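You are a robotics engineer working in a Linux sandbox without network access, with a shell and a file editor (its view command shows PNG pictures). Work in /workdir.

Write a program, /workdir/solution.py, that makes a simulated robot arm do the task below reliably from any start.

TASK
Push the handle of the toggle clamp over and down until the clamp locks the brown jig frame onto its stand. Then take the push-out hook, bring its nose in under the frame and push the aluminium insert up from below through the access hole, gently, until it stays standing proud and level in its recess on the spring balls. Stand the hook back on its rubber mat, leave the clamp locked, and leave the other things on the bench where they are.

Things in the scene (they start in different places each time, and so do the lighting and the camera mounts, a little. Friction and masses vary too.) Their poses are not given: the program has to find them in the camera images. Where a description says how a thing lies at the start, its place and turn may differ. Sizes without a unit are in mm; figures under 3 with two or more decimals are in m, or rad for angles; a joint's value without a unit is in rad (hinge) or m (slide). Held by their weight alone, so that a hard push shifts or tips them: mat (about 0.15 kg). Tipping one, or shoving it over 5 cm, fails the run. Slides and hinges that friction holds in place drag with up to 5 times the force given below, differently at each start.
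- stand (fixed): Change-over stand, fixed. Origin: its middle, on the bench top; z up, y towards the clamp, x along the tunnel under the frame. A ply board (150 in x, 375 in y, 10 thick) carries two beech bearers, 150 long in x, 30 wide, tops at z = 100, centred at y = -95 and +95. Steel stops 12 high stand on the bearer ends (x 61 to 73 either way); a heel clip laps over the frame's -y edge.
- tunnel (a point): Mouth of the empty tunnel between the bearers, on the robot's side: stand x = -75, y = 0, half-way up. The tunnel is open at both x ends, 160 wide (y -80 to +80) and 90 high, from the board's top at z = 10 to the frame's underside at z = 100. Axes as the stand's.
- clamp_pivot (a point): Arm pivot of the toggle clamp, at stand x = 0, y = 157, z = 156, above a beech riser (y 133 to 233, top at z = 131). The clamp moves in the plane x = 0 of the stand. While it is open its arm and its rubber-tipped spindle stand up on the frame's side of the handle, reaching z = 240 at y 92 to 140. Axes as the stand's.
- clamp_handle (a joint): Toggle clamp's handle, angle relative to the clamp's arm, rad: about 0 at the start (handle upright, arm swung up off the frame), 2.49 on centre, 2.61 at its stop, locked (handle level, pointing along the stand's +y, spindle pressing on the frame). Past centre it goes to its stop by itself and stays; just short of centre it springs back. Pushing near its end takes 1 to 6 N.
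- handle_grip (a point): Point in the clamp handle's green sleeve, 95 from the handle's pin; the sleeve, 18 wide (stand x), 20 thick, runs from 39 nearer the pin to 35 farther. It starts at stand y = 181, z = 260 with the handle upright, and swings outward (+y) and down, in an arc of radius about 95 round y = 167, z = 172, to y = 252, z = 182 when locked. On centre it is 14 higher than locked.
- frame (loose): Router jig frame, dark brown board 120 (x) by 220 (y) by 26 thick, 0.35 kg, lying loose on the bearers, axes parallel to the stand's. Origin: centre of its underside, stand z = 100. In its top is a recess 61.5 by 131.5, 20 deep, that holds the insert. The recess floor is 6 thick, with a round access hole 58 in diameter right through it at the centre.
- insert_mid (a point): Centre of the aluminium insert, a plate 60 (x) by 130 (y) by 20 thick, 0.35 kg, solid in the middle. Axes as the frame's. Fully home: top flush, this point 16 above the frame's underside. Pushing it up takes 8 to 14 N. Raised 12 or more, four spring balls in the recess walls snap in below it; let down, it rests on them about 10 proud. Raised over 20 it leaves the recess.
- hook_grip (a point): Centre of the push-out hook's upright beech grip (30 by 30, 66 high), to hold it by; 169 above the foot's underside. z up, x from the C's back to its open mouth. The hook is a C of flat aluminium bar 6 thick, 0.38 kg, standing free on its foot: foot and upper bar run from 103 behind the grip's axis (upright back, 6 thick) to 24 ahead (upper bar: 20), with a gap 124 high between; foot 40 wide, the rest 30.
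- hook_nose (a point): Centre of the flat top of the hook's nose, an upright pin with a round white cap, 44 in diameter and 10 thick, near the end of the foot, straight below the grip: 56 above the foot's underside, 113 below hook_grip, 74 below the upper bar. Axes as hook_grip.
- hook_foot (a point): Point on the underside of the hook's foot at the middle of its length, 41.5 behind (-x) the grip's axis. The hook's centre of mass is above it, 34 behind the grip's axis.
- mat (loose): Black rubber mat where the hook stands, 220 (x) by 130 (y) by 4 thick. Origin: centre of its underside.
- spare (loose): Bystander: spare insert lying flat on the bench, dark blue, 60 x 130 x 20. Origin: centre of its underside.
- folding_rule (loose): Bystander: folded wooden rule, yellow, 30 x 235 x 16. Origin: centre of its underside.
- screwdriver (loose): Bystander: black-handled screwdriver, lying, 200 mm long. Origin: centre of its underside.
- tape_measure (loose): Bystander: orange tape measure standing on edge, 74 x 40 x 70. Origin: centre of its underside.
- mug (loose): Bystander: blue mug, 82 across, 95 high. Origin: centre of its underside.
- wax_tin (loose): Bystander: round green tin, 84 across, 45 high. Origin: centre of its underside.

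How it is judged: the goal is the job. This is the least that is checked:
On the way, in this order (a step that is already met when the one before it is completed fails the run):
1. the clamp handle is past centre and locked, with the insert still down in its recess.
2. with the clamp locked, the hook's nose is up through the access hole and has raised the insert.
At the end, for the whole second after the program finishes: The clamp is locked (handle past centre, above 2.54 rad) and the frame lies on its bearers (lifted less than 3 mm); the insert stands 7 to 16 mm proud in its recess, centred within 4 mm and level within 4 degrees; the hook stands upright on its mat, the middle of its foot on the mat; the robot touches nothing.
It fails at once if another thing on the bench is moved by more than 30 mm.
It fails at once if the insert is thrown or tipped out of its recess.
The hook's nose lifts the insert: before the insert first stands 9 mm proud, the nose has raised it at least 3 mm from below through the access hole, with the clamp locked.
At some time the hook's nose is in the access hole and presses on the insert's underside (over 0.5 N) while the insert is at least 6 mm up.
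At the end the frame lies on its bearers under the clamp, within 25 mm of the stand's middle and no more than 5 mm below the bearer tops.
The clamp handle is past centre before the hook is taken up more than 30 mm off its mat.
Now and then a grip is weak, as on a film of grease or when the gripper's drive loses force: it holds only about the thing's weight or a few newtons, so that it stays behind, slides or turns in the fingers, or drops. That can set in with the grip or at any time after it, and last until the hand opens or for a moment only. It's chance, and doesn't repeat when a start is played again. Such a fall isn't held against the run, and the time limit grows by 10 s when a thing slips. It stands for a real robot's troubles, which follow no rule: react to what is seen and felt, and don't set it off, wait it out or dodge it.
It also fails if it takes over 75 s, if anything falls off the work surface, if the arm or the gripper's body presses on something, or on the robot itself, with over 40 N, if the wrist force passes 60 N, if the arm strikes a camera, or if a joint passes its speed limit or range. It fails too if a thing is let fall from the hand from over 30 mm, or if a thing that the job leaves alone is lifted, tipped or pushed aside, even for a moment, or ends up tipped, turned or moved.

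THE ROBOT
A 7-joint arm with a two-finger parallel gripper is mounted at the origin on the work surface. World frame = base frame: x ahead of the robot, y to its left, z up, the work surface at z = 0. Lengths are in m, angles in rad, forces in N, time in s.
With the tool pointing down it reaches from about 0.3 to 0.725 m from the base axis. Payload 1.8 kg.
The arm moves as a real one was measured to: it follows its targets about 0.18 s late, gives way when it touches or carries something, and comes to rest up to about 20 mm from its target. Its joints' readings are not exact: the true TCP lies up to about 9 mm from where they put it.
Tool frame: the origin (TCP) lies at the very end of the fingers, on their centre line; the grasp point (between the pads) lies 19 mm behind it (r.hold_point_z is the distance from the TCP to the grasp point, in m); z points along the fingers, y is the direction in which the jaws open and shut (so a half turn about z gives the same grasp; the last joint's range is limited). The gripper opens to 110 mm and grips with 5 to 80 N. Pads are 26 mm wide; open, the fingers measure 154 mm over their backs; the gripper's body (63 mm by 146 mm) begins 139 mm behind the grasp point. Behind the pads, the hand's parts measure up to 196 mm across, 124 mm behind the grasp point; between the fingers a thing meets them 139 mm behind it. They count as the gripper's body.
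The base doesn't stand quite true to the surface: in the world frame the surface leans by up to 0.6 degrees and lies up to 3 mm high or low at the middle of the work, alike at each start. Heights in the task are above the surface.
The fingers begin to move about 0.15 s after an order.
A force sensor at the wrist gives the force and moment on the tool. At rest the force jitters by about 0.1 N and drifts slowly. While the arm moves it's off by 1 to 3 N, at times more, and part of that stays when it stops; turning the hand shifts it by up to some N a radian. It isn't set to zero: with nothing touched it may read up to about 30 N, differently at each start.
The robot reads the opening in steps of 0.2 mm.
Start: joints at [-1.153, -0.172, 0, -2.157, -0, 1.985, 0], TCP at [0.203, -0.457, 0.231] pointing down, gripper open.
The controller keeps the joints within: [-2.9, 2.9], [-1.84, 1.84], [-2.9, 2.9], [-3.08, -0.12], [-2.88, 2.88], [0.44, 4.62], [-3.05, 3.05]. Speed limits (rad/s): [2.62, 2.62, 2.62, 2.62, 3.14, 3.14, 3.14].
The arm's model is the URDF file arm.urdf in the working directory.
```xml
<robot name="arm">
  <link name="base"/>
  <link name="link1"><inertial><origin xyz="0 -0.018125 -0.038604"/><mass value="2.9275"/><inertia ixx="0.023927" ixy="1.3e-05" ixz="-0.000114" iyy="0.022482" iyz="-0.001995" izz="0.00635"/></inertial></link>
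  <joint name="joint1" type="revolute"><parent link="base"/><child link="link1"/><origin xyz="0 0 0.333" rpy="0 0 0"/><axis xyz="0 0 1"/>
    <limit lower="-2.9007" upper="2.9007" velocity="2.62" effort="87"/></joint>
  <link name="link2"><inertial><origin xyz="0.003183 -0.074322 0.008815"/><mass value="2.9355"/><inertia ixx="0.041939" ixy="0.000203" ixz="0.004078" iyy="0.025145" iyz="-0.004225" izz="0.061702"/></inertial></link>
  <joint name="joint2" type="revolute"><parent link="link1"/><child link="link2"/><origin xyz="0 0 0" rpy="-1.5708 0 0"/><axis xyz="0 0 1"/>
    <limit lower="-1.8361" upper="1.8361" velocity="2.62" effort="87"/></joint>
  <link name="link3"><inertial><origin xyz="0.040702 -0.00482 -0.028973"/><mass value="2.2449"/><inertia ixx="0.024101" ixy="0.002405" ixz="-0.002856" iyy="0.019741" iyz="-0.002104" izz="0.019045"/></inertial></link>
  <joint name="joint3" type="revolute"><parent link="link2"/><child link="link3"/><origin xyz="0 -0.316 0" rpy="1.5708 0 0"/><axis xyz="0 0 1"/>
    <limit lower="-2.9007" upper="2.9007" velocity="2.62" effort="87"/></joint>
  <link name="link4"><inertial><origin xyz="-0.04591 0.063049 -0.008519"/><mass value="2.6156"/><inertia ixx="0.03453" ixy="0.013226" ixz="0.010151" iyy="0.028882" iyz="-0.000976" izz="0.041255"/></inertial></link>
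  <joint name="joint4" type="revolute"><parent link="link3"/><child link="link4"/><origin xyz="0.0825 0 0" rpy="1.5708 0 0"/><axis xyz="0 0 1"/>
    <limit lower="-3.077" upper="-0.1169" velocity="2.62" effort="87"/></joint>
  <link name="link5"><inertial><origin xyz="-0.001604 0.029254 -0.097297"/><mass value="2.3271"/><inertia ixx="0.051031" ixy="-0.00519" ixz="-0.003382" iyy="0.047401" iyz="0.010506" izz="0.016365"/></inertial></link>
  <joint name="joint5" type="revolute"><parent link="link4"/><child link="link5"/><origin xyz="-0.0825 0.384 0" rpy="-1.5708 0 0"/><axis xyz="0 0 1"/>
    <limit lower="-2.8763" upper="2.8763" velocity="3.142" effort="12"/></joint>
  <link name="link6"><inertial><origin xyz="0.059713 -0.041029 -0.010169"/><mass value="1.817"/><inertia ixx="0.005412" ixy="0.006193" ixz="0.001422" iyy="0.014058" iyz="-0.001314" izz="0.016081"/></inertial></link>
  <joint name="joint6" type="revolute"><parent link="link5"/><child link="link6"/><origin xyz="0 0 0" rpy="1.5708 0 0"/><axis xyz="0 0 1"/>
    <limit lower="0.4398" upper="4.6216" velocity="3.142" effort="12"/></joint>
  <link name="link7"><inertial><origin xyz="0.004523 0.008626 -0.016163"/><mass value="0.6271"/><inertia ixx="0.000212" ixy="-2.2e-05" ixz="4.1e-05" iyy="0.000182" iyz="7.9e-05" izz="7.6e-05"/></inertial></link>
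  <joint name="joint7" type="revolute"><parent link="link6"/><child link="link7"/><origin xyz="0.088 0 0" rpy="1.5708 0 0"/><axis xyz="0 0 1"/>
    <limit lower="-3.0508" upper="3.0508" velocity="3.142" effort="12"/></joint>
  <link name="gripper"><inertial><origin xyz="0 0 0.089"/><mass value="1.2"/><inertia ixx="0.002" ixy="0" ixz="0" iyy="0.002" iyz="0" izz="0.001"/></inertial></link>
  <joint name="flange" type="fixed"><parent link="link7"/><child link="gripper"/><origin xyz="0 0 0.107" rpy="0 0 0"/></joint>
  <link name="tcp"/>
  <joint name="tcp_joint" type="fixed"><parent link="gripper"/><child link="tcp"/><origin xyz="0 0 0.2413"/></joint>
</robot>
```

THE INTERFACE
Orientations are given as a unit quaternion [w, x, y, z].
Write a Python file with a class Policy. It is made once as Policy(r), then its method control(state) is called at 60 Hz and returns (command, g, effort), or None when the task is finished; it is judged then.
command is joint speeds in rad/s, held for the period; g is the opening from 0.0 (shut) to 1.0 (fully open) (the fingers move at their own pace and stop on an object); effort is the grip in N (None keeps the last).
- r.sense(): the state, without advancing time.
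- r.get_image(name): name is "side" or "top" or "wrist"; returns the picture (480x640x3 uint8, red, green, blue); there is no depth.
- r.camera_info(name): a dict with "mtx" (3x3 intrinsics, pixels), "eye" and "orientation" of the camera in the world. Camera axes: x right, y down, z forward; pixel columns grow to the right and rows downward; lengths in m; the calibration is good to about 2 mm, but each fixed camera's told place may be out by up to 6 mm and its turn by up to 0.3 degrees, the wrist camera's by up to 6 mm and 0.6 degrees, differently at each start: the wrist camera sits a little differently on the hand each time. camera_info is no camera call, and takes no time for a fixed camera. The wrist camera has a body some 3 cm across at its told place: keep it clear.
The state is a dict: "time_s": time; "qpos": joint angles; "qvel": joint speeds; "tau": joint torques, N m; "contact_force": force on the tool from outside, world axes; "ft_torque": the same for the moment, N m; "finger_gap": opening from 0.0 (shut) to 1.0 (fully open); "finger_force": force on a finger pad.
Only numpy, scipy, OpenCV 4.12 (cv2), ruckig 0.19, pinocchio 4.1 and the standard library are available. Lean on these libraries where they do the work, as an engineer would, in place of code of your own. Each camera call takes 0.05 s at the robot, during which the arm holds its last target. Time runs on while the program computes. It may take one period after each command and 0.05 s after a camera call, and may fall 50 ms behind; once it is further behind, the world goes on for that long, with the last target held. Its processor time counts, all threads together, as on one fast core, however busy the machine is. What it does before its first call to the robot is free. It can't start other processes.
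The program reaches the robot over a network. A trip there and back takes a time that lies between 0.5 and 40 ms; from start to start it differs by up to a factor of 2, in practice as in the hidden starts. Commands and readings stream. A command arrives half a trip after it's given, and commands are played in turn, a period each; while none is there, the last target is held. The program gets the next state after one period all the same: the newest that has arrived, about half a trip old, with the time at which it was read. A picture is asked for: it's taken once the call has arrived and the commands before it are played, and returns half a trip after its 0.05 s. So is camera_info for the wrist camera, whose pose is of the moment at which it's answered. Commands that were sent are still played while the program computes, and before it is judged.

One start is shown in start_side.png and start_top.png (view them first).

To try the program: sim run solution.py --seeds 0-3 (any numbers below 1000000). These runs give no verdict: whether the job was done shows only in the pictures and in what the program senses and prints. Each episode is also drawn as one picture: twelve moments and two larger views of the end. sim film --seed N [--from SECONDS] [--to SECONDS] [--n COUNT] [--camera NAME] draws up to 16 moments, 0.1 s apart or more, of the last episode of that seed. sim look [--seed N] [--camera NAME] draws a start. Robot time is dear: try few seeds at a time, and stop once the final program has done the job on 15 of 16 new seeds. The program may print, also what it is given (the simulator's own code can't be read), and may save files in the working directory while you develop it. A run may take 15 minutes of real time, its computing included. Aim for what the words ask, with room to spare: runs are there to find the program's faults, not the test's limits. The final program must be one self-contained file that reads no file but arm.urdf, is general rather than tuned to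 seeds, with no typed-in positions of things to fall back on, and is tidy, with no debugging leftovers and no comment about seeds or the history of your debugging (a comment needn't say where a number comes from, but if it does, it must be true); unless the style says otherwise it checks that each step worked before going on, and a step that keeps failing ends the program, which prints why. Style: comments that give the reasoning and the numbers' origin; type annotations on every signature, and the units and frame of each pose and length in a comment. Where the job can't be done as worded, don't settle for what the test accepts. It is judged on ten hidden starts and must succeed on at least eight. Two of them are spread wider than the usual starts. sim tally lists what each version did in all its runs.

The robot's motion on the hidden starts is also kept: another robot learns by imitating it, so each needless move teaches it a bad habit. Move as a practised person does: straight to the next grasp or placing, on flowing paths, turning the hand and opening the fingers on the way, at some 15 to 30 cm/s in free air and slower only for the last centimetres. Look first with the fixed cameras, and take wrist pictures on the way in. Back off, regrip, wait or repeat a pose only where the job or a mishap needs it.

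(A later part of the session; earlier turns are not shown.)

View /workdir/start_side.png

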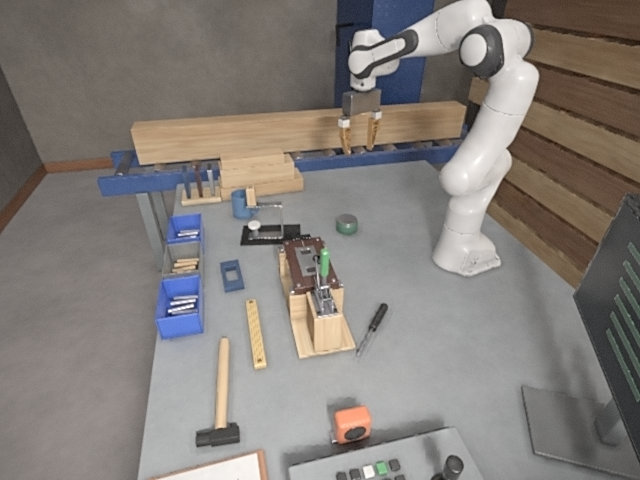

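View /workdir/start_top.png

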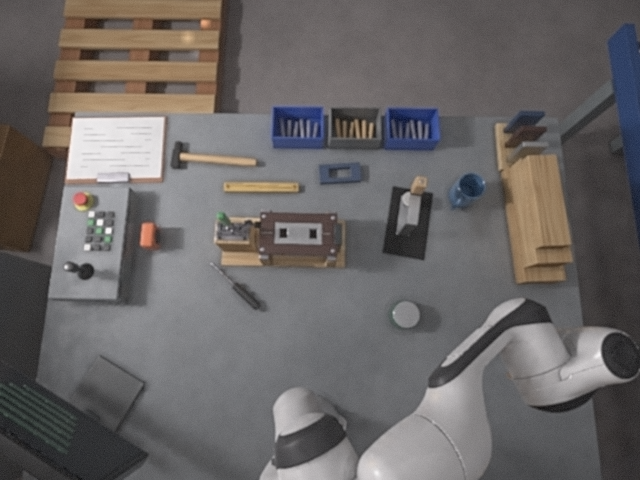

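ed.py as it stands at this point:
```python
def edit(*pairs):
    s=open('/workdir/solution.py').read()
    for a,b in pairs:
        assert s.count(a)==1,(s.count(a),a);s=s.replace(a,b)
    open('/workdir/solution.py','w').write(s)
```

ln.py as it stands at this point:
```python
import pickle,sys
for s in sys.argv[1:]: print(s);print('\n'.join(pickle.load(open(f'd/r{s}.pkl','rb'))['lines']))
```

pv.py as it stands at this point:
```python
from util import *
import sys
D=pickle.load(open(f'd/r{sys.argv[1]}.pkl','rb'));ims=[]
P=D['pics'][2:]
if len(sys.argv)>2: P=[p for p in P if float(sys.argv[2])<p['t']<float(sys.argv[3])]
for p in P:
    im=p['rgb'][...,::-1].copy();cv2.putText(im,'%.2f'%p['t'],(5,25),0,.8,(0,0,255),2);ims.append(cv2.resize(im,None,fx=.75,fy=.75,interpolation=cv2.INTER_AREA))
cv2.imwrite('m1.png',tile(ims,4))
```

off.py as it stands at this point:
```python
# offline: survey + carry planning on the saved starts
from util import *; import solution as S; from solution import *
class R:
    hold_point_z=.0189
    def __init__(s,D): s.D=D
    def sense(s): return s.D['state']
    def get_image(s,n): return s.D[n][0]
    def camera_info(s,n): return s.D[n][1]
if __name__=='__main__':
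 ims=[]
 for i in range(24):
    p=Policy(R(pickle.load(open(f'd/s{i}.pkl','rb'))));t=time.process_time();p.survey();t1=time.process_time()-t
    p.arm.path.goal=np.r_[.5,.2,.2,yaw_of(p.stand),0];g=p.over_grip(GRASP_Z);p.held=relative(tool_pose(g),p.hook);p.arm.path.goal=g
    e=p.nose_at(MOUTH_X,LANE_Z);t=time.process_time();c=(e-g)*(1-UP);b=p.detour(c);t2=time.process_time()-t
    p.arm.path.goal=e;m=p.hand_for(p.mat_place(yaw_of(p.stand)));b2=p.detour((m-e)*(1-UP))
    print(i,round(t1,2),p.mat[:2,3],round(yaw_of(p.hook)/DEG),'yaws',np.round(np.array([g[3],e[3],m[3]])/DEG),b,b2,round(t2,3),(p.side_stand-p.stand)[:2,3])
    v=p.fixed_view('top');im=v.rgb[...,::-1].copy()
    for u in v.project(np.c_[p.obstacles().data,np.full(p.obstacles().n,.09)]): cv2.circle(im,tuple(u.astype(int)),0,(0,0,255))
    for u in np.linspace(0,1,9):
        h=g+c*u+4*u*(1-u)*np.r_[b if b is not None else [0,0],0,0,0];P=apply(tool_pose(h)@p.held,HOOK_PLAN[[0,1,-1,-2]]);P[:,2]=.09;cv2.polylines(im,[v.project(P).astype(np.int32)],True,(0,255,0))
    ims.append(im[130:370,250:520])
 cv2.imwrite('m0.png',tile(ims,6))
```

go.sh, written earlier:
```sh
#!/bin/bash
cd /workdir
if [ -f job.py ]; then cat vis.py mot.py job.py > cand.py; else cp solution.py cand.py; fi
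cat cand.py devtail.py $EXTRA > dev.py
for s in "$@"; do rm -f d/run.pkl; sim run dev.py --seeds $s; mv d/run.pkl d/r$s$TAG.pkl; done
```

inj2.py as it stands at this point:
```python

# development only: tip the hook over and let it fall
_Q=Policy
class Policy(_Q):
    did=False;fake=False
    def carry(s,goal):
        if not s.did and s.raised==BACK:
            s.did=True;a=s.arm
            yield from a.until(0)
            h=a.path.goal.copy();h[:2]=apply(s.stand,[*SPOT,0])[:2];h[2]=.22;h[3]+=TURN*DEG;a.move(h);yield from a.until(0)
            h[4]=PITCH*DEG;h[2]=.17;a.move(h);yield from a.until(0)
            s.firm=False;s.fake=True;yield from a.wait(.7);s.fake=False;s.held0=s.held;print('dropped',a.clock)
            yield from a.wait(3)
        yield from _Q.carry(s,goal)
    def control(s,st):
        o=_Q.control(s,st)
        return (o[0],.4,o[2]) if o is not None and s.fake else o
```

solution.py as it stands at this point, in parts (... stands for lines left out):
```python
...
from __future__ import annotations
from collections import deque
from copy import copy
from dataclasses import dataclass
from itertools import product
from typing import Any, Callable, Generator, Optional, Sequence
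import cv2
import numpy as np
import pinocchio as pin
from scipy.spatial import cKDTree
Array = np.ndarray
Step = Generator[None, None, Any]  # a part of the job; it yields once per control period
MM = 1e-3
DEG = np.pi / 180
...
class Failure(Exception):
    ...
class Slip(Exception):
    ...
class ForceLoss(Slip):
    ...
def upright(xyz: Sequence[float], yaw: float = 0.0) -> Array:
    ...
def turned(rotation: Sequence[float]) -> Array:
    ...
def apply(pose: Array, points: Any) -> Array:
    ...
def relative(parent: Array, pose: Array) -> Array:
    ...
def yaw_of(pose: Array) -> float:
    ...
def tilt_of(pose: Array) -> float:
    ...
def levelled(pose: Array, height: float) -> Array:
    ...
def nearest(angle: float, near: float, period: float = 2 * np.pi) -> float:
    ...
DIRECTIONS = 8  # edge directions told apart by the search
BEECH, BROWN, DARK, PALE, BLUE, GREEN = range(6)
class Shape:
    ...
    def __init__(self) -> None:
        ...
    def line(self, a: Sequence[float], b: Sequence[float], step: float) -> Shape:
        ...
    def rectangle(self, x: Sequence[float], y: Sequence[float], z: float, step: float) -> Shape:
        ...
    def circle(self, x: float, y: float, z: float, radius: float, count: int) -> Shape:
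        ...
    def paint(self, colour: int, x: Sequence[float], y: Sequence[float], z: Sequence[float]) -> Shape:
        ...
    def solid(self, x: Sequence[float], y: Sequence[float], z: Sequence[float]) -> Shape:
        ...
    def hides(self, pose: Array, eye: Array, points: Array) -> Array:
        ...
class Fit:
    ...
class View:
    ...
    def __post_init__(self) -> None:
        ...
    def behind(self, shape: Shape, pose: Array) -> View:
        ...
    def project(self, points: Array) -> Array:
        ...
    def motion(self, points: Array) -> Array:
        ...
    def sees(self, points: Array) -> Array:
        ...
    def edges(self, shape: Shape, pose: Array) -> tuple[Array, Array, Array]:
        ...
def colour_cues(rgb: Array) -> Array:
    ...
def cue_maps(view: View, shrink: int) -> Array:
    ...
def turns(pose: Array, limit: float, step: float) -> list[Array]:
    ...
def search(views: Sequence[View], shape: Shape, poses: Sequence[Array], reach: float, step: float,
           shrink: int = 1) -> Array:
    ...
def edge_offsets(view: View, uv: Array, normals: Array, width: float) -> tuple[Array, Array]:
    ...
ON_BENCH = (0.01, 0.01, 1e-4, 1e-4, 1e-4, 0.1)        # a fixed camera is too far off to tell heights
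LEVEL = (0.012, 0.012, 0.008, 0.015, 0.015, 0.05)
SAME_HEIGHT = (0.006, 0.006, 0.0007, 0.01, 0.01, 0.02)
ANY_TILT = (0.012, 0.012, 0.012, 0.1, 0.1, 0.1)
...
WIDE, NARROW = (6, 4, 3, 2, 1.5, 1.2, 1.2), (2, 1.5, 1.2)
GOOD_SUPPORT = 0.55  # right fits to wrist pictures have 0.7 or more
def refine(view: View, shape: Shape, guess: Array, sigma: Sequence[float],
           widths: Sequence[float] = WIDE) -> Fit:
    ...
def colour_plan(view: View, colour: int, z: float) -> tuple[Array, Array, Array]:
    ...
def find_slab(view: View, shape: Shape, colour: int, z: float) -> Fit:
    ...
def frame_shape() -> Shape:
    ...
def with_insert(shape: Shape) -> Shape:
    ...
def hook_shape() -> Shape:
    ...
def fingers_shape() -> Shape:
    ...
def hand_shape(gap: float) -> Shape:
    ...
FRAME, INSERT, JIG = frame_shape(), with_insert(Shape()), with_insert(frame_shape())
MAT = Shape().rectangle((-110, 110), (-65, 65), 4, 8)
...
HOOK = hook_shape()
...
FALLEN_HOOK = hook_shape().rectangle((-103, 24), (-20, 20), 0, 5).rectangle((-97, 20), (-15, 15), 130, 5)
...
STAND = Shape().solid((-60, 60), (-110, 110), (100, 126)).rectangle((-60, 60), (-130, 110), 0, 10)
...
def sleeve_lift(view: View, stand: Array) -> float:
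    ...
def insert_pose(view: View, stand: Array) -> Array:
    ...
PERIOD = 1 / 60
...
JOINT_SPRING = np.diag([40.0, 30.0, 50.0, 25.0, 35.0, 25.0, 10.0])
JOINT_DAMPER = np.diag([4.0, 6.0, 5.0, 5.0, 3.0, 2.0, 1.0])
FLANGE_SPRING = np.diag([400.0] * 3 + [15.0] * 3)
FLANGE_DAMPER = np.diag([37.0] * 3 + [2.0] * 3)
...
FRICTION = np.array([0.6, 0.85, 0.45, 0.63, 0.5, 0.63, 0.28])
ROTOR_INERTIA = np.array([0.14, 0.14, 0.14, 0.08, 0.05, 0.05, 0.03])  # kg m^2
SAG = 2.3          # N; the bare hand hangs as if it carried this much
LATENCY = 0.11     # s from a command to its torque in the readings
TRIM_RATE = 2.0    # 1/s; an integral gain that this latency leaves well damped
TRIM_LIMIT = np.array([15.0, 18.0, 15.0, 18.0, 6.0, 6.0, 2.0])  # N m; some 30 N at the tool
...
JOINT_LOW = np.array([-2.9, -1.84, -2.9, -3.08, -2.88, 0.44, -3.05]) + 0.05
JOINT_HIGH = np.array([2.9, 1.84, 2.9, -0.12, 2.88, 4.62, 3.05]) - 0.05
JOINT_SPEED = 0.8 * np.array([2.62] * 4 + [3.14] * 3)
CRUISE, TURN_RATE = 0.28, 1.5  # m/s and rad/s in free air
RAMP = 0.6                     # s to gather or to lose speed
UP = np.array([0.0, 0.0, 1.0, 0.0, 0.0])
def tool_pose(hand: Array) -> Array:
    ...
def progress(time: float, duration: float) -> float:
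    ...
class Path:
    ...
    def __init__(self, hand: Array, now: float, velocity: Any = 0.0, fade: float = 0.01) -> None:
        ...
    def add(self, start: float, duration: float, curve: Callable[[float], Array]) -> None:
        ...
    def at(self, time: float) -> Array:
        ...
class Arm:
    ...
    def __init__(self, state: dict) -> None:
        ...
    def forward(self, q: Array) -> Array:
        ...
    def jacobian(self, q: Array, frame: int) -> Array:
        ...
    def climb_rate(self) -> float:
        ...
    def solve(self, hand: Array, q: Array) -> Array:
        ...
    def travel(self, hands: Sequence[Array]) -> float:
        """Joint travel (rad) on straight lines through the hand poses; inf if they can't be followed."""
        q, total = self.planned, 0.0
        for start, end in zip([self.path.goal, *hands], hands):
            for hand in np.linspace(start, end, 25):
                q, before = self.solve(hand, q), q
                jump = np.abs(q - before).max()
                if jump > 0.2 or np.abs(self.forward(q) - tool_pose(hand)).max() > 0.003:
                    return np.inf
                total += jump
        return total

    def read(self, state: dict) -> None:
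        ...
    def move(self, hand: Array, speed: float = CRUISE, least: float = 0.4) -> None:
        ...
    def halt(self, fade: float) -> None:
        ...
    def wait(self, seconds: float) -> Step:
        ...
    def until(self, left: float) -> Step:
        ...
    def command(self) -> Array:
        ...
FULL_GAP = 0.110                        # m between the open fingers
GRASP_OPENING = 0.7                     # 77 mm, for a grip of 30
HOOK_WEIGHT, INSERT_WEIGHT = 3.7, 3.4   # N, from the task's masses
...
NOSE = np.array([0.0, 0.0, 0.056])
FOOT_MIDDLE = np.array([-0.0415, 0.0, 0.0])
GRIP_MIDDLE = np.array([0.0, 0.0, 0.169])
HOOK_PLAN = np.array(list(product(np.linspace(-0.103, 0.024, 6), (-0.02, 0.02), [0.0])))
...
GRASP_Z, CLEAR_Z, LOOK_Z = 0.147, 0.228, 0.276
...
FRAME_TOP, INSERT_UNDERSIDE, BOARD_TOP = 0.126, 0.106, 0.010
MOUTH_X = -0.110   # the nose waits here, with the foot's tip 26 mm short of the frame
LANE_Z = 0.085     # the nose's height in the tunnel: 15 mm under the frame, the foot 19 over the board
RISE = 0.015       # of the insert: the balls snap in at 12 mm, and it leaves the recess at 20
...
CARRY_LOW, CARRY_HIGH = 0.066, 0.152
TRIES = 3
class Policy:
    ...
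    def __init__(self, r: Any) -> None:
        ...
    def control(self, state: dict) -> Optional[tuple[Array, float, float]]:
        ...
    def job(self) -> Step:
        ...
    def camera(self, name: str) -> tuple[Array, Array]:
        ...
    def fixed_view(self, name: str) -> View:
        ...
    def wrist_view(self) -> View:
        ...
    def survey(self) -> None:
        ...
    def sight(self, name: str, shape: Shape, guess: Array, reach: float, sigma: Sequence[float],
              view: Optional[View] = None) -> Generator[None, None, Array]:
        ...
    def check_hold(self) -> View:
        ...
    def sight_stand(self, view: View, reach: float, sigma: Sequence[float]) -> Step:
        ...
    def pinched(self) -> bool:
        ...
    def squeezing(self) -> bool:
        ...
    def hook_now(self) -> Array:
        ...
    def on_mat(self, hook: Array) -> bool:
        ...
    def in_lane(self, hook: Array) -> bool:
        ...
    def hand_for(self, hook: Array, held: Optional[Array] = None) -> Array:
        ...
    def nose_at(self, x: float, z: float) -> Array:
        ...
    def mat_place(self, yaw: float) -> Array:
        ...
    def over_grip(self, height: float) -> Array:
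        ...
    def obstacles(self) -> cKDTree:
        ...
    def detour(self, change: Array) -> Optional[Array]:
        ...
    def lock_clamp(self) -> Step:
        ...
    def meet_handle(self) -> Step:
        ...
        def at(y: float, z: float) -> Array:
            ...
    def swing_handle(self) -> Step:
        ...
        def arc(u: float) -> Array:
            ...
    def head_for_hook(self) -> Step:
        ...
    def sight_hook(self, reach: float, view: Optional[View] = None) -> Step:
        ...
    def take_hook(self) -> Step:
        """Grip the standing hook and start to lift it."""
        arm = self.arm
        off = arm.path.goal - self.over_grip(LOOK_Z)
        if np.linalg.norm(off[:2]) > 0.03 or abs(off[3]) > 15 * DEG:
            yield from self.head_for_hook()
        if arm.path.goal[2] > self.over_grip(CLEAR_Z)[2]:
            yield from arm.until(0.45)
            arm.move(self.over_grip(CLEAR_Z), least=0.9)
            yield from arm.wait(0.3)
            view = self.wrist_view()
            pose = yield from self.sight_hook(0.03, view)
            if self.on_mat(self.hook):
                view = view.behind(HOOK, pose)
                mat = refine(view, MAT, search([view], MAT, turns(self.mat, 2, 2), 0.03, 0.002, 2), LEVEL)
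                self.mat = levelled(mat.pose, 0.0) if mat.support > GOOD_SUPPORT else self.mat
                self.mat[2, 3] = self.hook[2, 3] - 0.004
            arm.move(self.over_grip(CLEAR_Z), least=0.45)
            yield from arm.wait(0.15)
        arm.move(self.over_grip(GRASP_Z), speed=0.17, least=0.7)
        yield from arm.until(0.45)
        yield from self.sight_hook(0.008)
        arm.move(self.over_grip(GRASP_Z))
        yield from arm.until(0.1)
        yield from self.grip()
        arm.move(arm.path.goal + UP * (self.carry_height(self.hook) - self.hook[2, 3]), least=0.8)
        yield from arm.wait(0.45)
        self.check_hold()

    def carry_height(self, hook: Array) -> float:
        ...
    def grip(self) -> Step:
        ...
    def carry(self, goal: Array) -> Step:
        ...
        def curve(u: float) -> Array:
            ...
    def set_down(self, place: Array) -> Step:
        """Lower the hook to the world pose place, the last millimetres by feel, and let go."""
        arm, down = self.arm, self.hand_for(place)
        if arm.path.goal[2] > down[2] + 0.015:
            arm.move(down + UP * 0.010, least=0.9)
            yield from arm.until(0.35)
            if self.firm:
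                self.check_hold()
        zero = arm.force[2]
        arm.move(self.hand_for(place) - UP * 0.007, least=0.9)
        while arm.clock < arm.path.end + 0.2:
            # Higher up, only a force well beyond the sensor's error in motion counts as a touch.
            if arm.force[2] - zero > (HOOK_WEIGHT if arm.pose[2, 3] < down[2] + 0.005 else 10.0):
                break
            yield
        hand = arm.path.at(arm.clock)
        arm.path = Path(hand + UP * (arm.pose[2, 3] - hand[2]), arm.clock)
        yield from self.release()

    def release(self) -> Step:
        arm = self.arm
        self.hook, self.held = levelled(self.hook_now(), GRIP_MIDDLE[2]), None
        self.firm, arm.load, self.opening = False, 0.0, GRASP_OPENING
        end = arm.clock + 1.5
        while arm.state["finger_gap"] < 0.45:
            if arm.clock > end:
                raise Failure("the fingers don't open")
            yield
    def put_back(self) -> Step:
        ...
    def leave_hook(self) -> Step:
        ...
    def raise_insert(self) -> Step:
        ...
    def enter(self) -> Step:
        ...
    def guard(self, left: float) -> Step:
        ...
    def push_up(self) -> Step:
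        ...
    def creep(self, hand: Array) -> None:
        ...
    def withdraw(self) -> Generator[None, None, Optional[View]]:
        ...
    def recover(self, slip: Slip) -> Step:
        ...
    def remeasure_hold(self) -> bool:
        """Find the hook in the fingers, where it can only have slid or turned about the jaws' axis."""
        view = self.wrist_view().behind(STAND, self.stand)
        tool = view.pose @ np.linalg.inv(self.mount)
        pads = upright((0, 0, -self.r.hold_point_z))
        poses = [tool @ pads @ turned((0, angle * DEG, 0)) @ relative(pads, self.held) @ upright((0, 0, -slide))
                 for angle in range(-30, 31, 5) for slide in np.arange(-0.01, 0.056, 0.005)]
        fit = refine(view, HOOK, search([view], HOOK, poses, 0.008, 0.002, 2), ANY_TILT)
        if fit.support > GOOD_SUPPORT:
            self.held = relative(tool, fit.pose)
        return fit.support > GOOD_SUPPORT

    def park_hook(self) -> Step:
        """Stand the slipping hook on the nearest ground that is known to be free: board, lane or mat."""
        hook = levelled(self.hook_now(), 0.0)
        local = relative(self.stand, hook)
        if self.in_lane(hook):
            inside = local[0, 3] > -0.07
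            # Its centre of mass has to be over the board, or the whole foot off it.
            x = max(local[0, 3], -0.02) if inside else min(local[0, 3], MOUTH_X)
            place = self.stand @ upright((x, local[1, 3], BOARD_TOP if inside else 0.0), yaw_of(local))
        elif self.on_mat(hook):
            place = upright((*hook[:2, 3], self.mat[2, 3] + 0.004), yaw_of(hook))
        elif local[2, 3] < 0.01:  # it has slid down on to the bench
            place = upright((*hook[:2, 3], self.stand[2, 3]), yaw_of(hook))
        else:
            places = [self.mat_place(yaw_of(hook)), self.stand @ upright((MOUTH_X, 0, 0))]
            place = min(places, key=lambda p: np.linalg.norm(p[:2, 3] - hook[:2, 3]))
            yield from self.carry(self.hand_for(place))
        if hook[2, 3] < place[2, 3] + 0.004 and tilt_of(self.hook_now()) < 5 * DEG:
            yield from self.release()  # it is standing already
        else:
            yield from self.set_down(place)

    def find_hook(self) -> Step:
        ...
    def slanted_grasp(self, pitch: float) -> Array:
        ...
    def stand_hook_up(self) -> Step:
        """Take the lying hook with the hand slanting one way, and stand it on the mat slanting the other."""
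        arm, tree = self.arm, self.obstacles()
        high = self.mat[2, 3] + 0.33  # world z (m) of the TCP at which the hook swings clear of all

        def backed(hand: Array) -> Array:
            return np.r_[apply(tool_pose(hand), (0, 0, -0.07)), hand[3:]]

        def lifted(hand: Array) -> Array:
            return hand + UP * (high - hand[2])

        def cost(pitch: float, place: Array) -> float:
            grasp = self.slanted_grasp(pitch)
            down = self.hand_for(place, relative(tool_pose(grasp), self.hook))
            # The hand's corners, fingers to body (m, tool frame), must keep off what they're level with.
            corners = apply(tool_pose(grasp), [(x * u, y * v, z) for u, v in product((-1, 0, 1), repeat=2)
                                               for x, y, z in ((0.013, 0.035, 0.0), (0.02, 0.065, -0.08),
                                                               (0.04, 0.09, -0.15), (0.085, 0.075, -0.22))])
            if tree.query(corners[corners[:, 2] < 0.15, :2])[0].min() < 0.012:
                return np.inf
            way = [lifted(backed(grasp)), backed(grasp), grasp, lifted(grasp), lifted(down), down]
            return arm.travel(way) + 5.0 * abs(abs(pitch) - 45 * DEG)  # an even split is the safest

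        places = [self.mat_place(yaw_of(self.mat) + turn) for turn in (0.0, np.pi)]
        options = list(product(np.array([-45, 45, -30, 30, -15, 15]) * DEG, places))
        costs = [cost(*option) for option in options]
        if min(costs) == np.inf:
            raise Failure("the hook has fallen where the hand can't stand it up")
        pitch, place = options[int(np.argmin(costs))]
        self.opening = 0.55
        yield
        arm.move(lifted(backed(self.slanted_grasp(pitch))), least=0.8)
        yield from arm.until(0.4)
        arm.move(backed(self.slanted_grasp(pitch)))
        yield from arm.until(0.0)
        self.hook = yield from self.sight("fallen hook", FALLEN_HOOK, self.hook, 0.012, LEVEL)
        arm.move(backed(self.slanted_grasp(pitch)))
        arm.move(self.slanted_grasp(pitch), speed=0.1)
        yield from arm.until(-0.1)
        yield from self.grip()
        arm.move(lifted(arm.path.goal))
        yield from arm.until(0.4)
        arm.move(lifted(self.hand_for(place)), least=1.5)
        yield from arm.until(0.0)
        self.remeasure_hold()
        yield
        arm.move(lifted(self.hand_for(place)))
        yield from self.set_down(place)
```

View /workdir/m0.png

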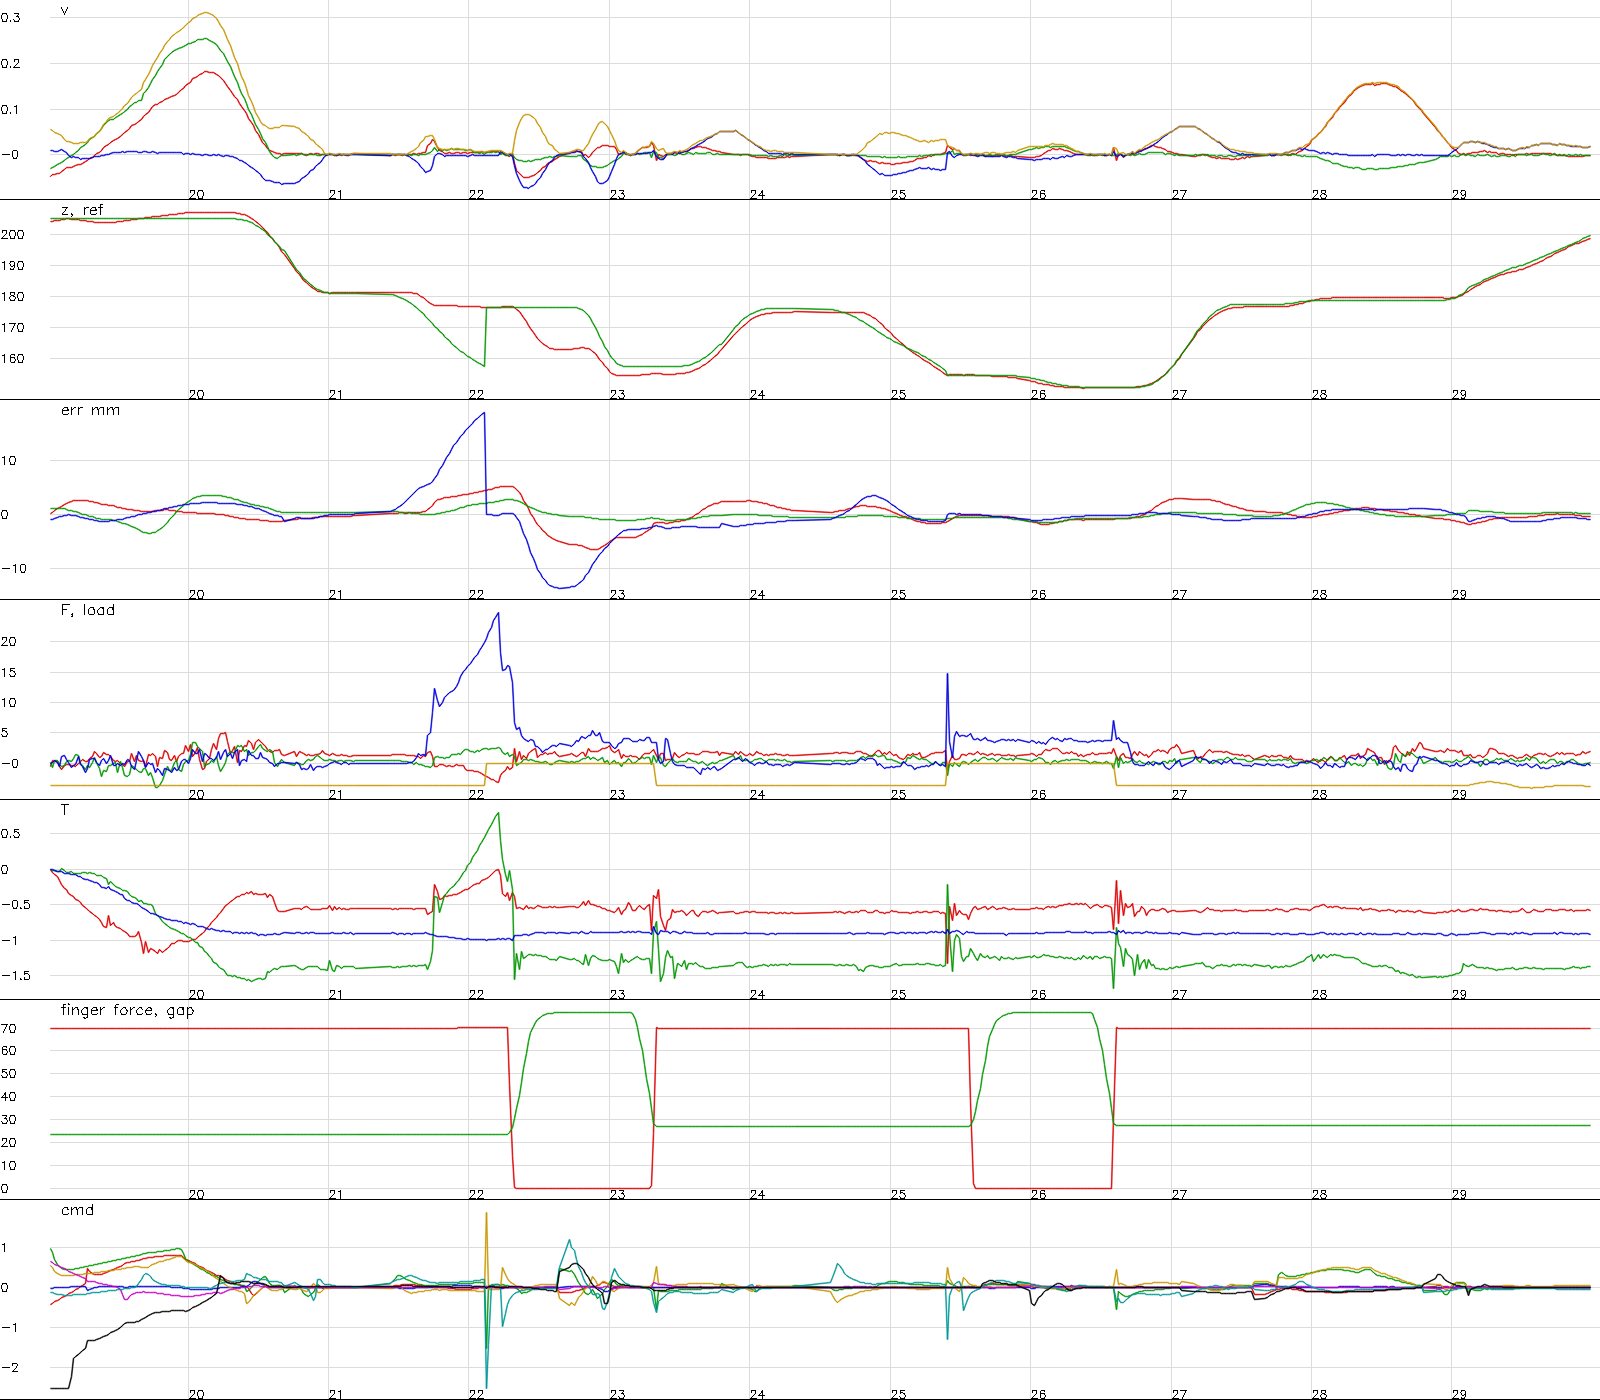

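```bash
cd /workdir; python3 - <<'E'
from ed import edit
edit(('''        arm, down = self.arm, self.hand_for(place)
        if arm.path.goal[2] > down[2] + 0.015:
            arm.move(down + UP * 0.010, least=0.9)
            yield from arm.until(0.35)
            if self.firm:
                self.check_hold()
        zero = arm.force[2]
        arm.move(self.hand_for(place) - UP * 0.007, least=0.9)
        while arm.clock < arm.path.end + 0.2:
            # Higher up, only a force well beyond the sensor's error in motion counts as a touch.
            if arm.force[2] - zero > (HOOK_WEIGHT if arm.pose[2, 3] < down[2] + 0.005 else 10.0):
                break
            yield
        hand = arm.path.at(arm.clock)
        arm.path = Path(hand + UP * (arm.pose[2, 3] - hand[2]), arm.clock)
        yield from self.release()

    def release(self) -> Step:
        arm = self.arm
        self.hook, self.held = levelled(self.hook_now(), GRIP_MIDDLE[2]), None
''','''        arm, down = self.arm, self.hand_for(place)
        zero, trim = arm.force[2], arm.trim

        def touching() -> bool:
            # Higher up, only a force well beyond the sensor's error in motion counts.
            return arm.force[2] - zero > (HOOK_WEIGHT if arm.pose[2, 3] < down[2] + 0.005 else 10.0)

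        if arm.path.goal[2] > down[2] + 0.015:
            arm.move(down + UP * 0.010, least=0.9)
            while arm.clock < arm.path.end - 0.35 and not touching():
                yield
            if self.firm:
                self.check_hold()
        arm.move(self.hand_for(place) - UP * 0.007, least=0.9)
        while arm.clock < arm.path.end + 0.2 and not touching():
            yield
        hand = arm.path.at(arm.clock)
        arm.path, arm.trim = Path(hand + UP * (arm.pose[2, 3] - hand[2]), arm.clock), trim
        yield from self.release(place[2, 3])

    def release(self, ground: float) -> Step:
        """Let go of the hook, which stands on ground at this world z (m)."""
        arm = self.arm
        self.hook, self.held = levelled(self.hook_now(), 0.0), None
        self.hook[2, 3] = ground
'''),
("yield from self.release()  #","yield from self.release(place[2, 3])  #"),
("search([view], HOOK, poses, 0.008, 0.002, 2), ANY_TILT)","search([view], HOOK, poses, 0.024, 0.002, 2), ANY_TILT)"),
("""        zero, trim = arm.force[2], arm.trim

        def touching""","""        # The lowest reading so far stands for the free-hanging hook, whatever the sensor's drift.
        zero, trim = arm.force[2], arm.trim

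        def touching"""),
)
edit(("        # The lowest reading so far stands for the free-hanging hook, whatever the sensor's drift.\n",""),
('''                self.check_hold()
        arm.move(self.hand_for(place) - UP''','''                self.check_hold()
                zero = arm.force[2]  # read afresh, now that the arm has slowed down
        arm.move(self.hand_for(place) - UP'''))
s=open('inj2.py').read()
s=s.replace("yield from a.wait(.7);","yield from a.wait(.3);a.move(a.path.goal+UP*.08);yield from a.wait(1);").replace("o[0],.4,","o[0],.7,");open('inj2.py','w').write(s)
E
echo "BACK=False;SPOT=(-.13,-.17);TURN=0;PITCH=25" > i1.py; EXTRA="inj2.py i1.py" TAG=a ./go.sh 12; python3 ln.py 12a;python3 pv.py 12a 11 50
```

View /workdir/m1.png

```text
seed 12: ran (20.62 s, 2.21 s of it while the program computed)
  peaks (forces smoothed over 0.04 s; joint_speed as a share of its limit): {'wrist_N': 6.82, 'joint_speed': 0.65}
  printed:
    dropped 15.166699999999961
    Recovering: the fingers have closed on nothing.
    Stopped: the hook has fallen where the hand can't stand it up.
    {'sleeve': -2.4, 'moved': 1.8} min sup (0.38, 'HOOK')
seed 12 drawn, picture: /workdir/pics/film_41_12.png
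1 run
12a
0.12 JIG [528. 101. 126.] -9.5 tilt 0.0 sup 0.96
0.12 MAT [ 467.1 -398.7   -0. ] -1.7 tilt 0.0 sup 0.98
0.12 HOOK [ 420.6 -394.6   60. ] -173.5 tilt 0.0 sup 0.87
0.12 JIG [529.5  94.  126. ] -9.5 tilt 0.0 sup 0.95
0.12 fingers [ 2.1 -0.9 -3.6] 0.0 tilt 0.1 sup 0.98
3.63 JIG [534.   93.2 127.9] -9.7 tilt 0.3 sup 0.96
9.30 HOOK [ 421.4 -409.    66.8] -173.9 tilt 1.2 sup 0.86
9.30 MAT [ 469.7 -414.7    6.5] -2.1 tilt 0.1 sup 0.94
9.97 HOOK [ 421.6 -407.9   65.6] -173.5 tilt 1.2 sup 0.81
11.12 HOOK [ 423.2 -407.8   90.5] -173.6 tilt 1.3 sup 0.83
17.59 HOOK [360.4 -12.   53.6] 162.5 tilt 2.8 sup 0.38
17.59 FALLEN [378.9  41.4  28. ] 161.5 tilt 90.4 sup 0.83
```

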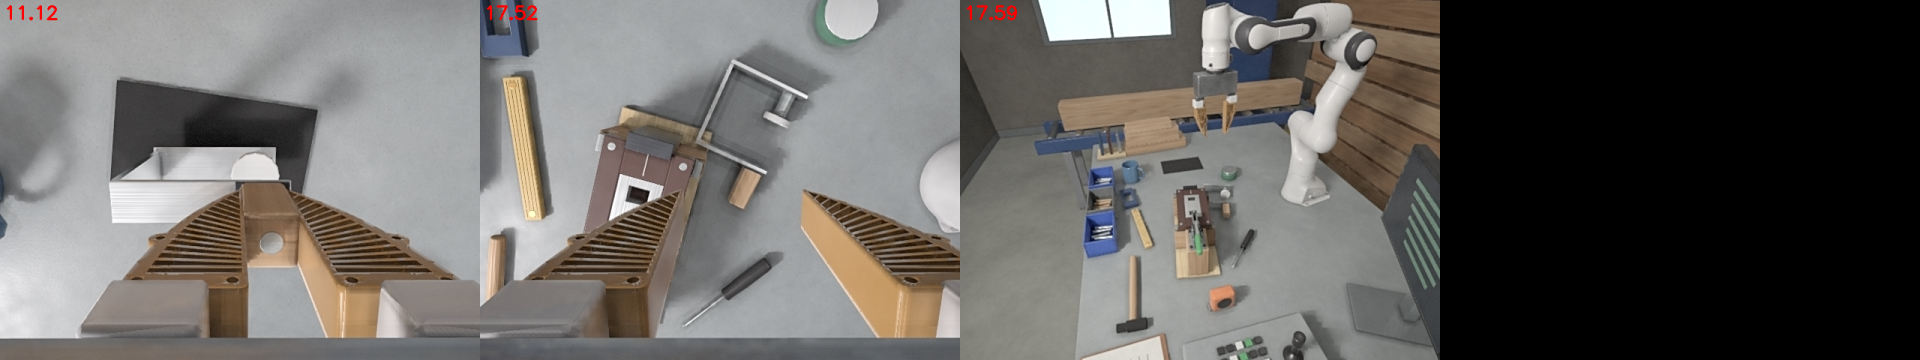

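```bash
cd /workdir; cat > a16.py <<'E'
from off import *
D=pickle.load(open('d/r12a.pkl','rb'));p=Policy(R(pickle.load(open('d/s12.pkl','rb'))));p.survey()
p.stand=D['log'][-1]['stand'];p.hook=D['fits'][-1][2];a=p.arm;a.planned=D['log'][-1]['st']['qpos'];a.path.goal=D['log'][-1]['ref'];print(a.path.goal)
tree=p.obstacles()
backed=lambda h:np.r_[apply(tool_pose(h),(0,0,-.07)),h[3:]];lifted=lambda h:h+UP*(.335-h[2])
for pitch in np.array([-45,45,-30,30,-15,15])*DEG:
  for turn in(0,np.pi):
    place=p.mat_place(yaw_of(p.mat)+turn);g=p.slanted_grasp(pitch);down=p.hand_for(place,relative(tool_pose(g),p.hook))
    c=apply(tool_pose(g), [(x * u, y * v, z) for u, v in product((-1, 0, 1), repeat=2) for x, y, z in ((0.013, 0.035, 0.0), (0.02, 0.065, -0.08),(0.04, 0.09, -0.15), (0.085, 0.075, -0.22))])
    way=[lifted(backed(g)),backed(g),g,lifted(g),lifted(down),down]
    print(round(pitch/DEG),round(turn),g,down,tree.query(c[c[:,2]<.15,:2])[0].min().round(3),[round(a.travel(way[:k]),1) for k in range(1,7)])
E
python3 a16.py
```

```text
[ 0.414  -0.0184  0.3639 -1.4572 -0.    ]
-45 0 [ 0.3778  0.038   0.0245  1.2476 -0.7854] [ 0.5085 -0.4035  0.1695 -1.5863  0.792 ] 0.003 [np.float64(2.1), np.float64(2.6), np.float64(2.8), np.float64(3.5), inf, inf]
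-45 3 [ 0.3778  0.038   0.0245  1.2476 -0.7854] [ 0.4253 -0.3934  0.1695  1.5553  0.792 ] 0.003 [np.float64(2.1), np.float64(2.6), np.float64(2.8), np.float64(3.5), inf, inf]
45 0 [ 0.3778  0.038   0.0245 -1.894   0.7854] [ 0.5085 -0.4035  0.1695  1.5553 -0.792 ] 0.003 [np.float64(1.1), np.float64(1.7), np.float64(1.8), np.float64(2.5), inf, inf]
45 3 [ 0.3778  0.038   0.0245 -1.894   0.7854] [ 0.4253 -0.3934  0.1695 -1.5863 -0.792 ] 0.003 [np.float64(1.1), np.float64(1.7), np.float64(1.8), np.float64(2.5), inf, inf]
-30 0 [ 0.3781  0.039   0.0237  1.2476 -0.5236] [ 0.5085 -0.4043  0.1705 -1.5863  1.0538] 0.012 [np.float64(2.2), np.float64(2.8), np.float64(2.9), np.float64(3.7), inf, inf]
-30 3 [ 0.3781  0.039   0.0237  1.2476 -0.5236] [ 0.4185 -0.3813  0.1692  1.5553  1.0538] 0.012 [np.float64(2.2), np.float64(2.8), np.float64(2.9), np.float64(3.7), inf, inf]
30 0 [ 0.3781  0.039   0.0237 -1.894   0.5236] [ 0.5085 -0.4043  0.1705  1.5553 -1.0538] 0.012 [np.float64(1.0), np.float64(1.6), np.float64(1.8), np.float64(2.5), inf, inf]
30 3 [ 0.3781  0.039   0.0237 -1.894   0.5236] [ 0.4185 -0.3813  0.1692 -1.5863 -1.0538] 0.012 [np.float64(1.0), np.float64(1.6), np.float64(1.8), np.float64(2.5), inf, inf]
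-15 0 [ 0.3785  0.0402  0.0232  1.2476 -0.2618] [ 0.5085 -0.4048  0.1717 -1.5863  1.3156] 0.005 [np.float64(2.3), np.float64(3.0), np.float64(3.2), np.float64(4.0), inf, inf]
-15 3 [ 0.3785  0.0402  0.0232  1.2476 -0.2618] [ 0.4124 -0.3696  0.1675  1.5553  1.3156] 0.005 [np.float64(2.3), np.float64(3.0), np.float64(3.2), np.float64(4.0), inf, inf]
15 0 [ 0.3785  0.0402  0.0232 -1.894   0.2618] [ 0.5085 -0.4048  0.1717  1.5553 -1.3156] 0.005 [np.float64(0.8), np.float64(1.5), np.float64(1.7), np.float64(2.5), inf, inf]
15 3 [ 0.3785  0.0402  0.0232 -1.894   0.2618] [ 0.4124 -0.3696  0.1675 -1.5863 -1.3156] 0.005 [np.float64(0.8), np.float64(1.5), np.float64(1.7), np.float64(2.5), inf, inf]
```

```bash
cd /workdir; cat >> a16.py <<'E'
place=p.mat_place(yaw_of(p.mat)+np.pi);g=p.slanted_grasp(45*DEG);down=p.hand_for(place,relative(tool_pose(g),p.hook));q=a.planned
for h in np.linspace(a.path.goal,lifted(g),25): q=a.solve(h,q)
for h in [*np.linspace(lifted(g),lifted(down),25),*np.linspace(lifted(down),down,8)]:
    q=a.solve(h,q);J=a.jacobian(q,a.tcp);print(h,q,np.abs(a.forward(q)-tool_pose(h)).max().round(4),np.linalg.svd(np.delete(J,2,1))[1][-1].round(3),np.linalg.svd(J)[1][-1].round(3))
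E
python3 a16.py | tail -33
```

```text
[ 0.3778  0.038   0.335  -1.894   0.7854] [ 0.5708 -0.0525 -0.007  -1.8963 -0.4947  1.2269  2.4391] 0.0 0.184 0.184
[ 0.3798  0.0201  0.335  -1.8812  0.7197] [ 0.5174 -0.1313 -0.007  -1.9593 -0.4871  1.292   2.3863] 0.0 0.189 0.189
[ 0.3818  0.0021  0.335  -1.8683  0.654 ] [ 0.4572 -0.2047 -0.007  -2.0153 -0.4753  1.3556  2.3252] 0.0 0.194 0.194
[ 0.3837 -0.0159  0.335  -1.8555  0.5882] [ 0.3899 -0.2715 -0.007  -2.0639 -0.4583  1.4176  2.2553] 0.0 0.197 0.197
[ 0.3857 -0.0339  0.335  -1.8427  0.5225] [ 0.3153 -0.3305 -0.007  -2.1049 -0.4346  1.4776  2.1764] 0.0 0.199 0.2
[ 0.3877 -0.0518  0.335  -1.8299  0.4568] [ 0.2337 -0.3802 -0.007  -2.1378 -0.4033  1.5347  2.0884] 0.0 0.201 0.202
[ 0.3897 -0.0698  0.335  -1.8171  0.3911] [ 0.146  -0.4191 -0.007  -2.1621 -0.3638  1.5877  1.9917] 0.0 0.202 0.203
[ 0.3917 -0.0878  0.335  -1.8042  0.3253] [ 0.0536 -0.446  -0.007  -2.1772 -0.3158  1.6346  1.8873] 0.0 0.203 0.203
[ 0.3936 -0.1058  0.335  -1.7914  0.2596] [-0.0416 -0.4598 -0.007  -2.1824 -0.2602  1.6735  1.7768] 0.0 0.202 0.203
[ 0.3956 -0.1237  0.335  -1.7786  0.1939] [-0.1376 -0.4599 -0.007  -2.1772 -0.1983  1.7022  1.6623] 0.0 0.202 0.202
[ 0.3976 -0.1417  0.335  -1.7658  0.1282] [-0.2321 -0.4462 -0.007  -2.1611 -0.1325  1.7192  1.5467] 0.0 0.2 0.2
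[ 0.3996 -0.1597  0.335  -1.7529  0.0624] [-0.3236 -0.4192 -0.007  -2.1337 -0.0654  1.7234  1.4326] 0.0 0.198 0.198
[ 0.4016 -0.1777  0.335  -1.7401 -0.0033] [-0.4105 -0.3797 -0.007  -2.0951  0.0006  1.7146  1.323 ] 0.0 0.195 0.195
[ 0.4035 -0.1957  0.335  -1.7273 -0.069 ] [-0.492  -0.3285 -0.007  -2.0451  0.0632  1.6932  1.2203] 0.0 0.19 0.19
[ 0.4055 -0.2136  0.335  -1.7145 -0.1347] [-0.5675 -0.2668 -0.007  -1.9838  0.121   1.6599  1.1261] 0.0 0.185 0.185
[ 0.4075 -0.2316  0.335  -1.7017 -0.2005] [-0.6368 -0.1955 -0.007  -1.9113  0.1732  1.6158  1.0416] 0.0 0.179 0.179
[ 0.4095 -0.2496  0.335  -1.6888 -0.2662] [-0.6998 -0.1154 -0.007  -1.8271  0.2197  1.5617  0.9676] 0.0 0.171 0.171
[ 0.4115 -0.2676  0.335  -1.676  -0.3319] [-0.7568 -0.027  -0.007  -1.7306  0.2612  1.4983  0.9043] 0.0 0.161 0.161
[ 0.4134 -0.2855  0.335  -1.6632 -0.3976] [-0.8081  0.0701 -0.007  -1.6202  0.2984  1.4259  0.8519] 0.0 0.15 0.15
[ 0.4154 -0.3035  0.335  -1.6504 -0.4634] [-0.8542  0.1769 -0.007  -1.493   0.3328  1.344   0.8108] 0.0 0.136 0.136
[ 0.4174 -0.3215  0.335  -1.6376 -0.5291] [-0.8958  0.2958 -0.007  -1.3436  0.3665  1.251   0.7819] 0.0 0.118 0.118
[ 0.4194 -0.3395  0.335  -1.6247 -0.5948] [-0.9339  0.4334 -0.007  -1.16    0.4029  1.1425  0.7682] 0.0 0.096 0.096
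[ 0.4214 -0.3574  0.335  -1.6119 -0.6605] [-0.9699  0.6077 -0.007  -0.9089  0.45    1.0066  0.7785] 0.0001 0.063 0.063
[ 0.4233 -0.3754  0.335  -1.5991 -0.7262] [-1.0057  0.8306 -0.007  -0.5512  0.5193  0.8491  0.8196] 0.0012 0.014 0.014
[ 0.4253 -0.3934  0.335  -1.5863 -0.792 ] [-1.0322  0.9641 -0.007  -0.3231  0.558   0.7736  0.8196] 0.0088 0.018 0.018
[ 0.4253 -0.3934  0.335  -1.5863 -0.792 ] [-1.0279  0.8862 -0.007  -0.4632  0.5331  0.8268  0.7798] 0.0082 0.001 0.002
[ 0.4253 -0.3934  0.3114 -1.5863 -0.792 ] [-1.0537  1.3085 -0.007  -0.17    0.7302  0.49    1.1712] 0.3601 0.035 0.036
[ 0.4253 -0.3934  0.2877 -1.5863 -0.792 ] [-1.0312  1.0018 -0.007  -0.3827  0.5288  0.7867  0.7669] 0.0336 0.01 0.01
[ 0.4253 -0.3934  0.2641 -1.5863 -0.792 ] [-1.0336  1.1503 -0.007  -0.192   0.5719  0.7574  0.8371] 0.0056 0.036 0.036
[ 0.4253 -0.3934  0.2404 -1.5863 -0.792 ] [-1.0282  1.1155 -0.007  -0.3177  0.5444  0.8244  0.7957] 0.0001 0.019 0.019
[ 0.4253 -0.3934  0.2168 -1.5863 -0.792 ] [-1.0298  1.2051 -0.007  -0.2194  0.5532  0.8066  0.8087] 0.0001 0.033 0.033
[ 0.4253 -0.3934  0.1931 -1.5863 -0.792 ] [-1.0303  1.2782 -0.007  -0.17    0.5554  0.8029  0.8119] 0.0131 0.039 0.04
[ 0.4253 -0.3934  0.1695 -1.5863 -0.792 ] [-1.0303  1.3443 -0.007  -0.17    0.5541  0.8059  0.8101] 0.051 0.039 0.04
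```

```bash
cd /workdir; python3 - <<'E'
from ed import edit
edit(("np.linspace(start, end, 25):","np.linspace(start, end, 40):"),
("(0.04, 0.09, -0.15), (0.085, 0.075, -0.22))])","(0.035, 0.075, -0.145), (0.085, 0.075, -0.22))])"),
("corners[:, 2] < 0.15, :2])[0].min() < 0.012","corners[:, 2] < 0.14, :2])[0].min() < 0.01"),
("(0.02, 0.065, -0.08)","(0.02, 0.06, -0.08)"),
("self.opening = 0.55","self.opening = 0.5"))
E
sed -i 's/(0.04, 0.09, -0.15)/(0.035, 0.075, -0.145)/;s/<.15/<.14/;s/0.065/0.06/' a16.py; python3 a16.py | head -13 | sed 's/np.float64//g'
```

```text
[ 0.414  -0.0184  0.3639 -1.4572 -0.    ]
-45 0 [ 0.3778  0.038   0.0245  1.2476 -0.7854] [ 0.5085 -0.4035  0.1695 -1.5863  0.792 ] 0.003 [(2.1), (2.6), (2.8), (3.5), (6.3), (6.6)]
-45 3 [ 0.3778  0.038   0.0245  1.2476 -0.7854] [ 0.4253 -0.3934  0.1695  1.5553  0.792 ] 0.003 [(2.1), (2.6), (2.8), (3.5), inf, inf]
45 0 [ 0.3778  0.038   0.0245 -1.894   0.7854] [ 0.5085 -0.4035  0.1695  1.5553 -0.792 ] 0.003 [(1.1), (1.7), (1.8), (2.5), (6.7), (7.0)]
45 3 [ 0.3778  0.038   0.0245 -1.894   0.7854] [ 0.4253 -0.3934  0.1695 -1.5863 -0.792 ] 0.003 [(1.1), (1.7), (1.8), (2.5), inf, inf]
-30 0 [ 0.3781  0.039   0.0237  1.2476 -0.5236] [ 0.5085 -0.4043  0.1705 -1.5863  1.0538] 0.006 [(2.2), (2.8), (2.9), (3.7), (7.0), (7.3)]
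-30 3 [ 0.3781  0.039   0.0237  1.2476 -0.5236] [ 0.4185 -0.3813  0.1692  1.5553  1.0538] 0.006 [(2.2), (2.8), (2.9), (3.7), inf, inf]
30 0 [ 0.3781  0.039   0.0237 -1.894   0.5236] [ 0.5085 -0.4043  0.1705  1.5553 -1.0538] 0.006 [(1.0), (1.6), (1.8), (2.5), (6.6), (7.0)]
30 3 [ 0.3781  0.039   0.0237 -1.894   0.5236] [ 0.4185 -0.3813  0.1692 -1.5863 -1.0538] 0.006 [(1.0), (1.6), (1.8), (2.5), inf, inf]
-15 0 [ 0.3785  0.0402  0.0232  1.2476 -0.2618] [ 0.5085 -0.4048  0.1717 -1.5863  1.3156] 0.01 [(2.3), (3.0), (3.2), (4.0), inf, inf]
-15 3 [ 0.3785  0.0402  0.0232  1.2476 -0.2618] [ 0.4124 -0.3696  0.1675  1.5553  1.3156] 0.01 [(2.3), (3.0), (3.2), (4.0), inf, inf]
15 0 [ 0.3785  0.0402  0.0232 -1.894   0.2618] [ 0.5085 -0.4048  0.1717  1.5553 -1.3156] 0.01 [(0.8), (1.5), (1.7), (2.5), (6.9), (7.2)]
15 3 [ 0.3785  0.0402  0.0232 -1.894   0.2618] [ 0.4124 -0.3696  0.1675 -1.5863 -1.3156] 0.01 [(0.8), (1.5), (1.7), (2.5), inf, inf]
```

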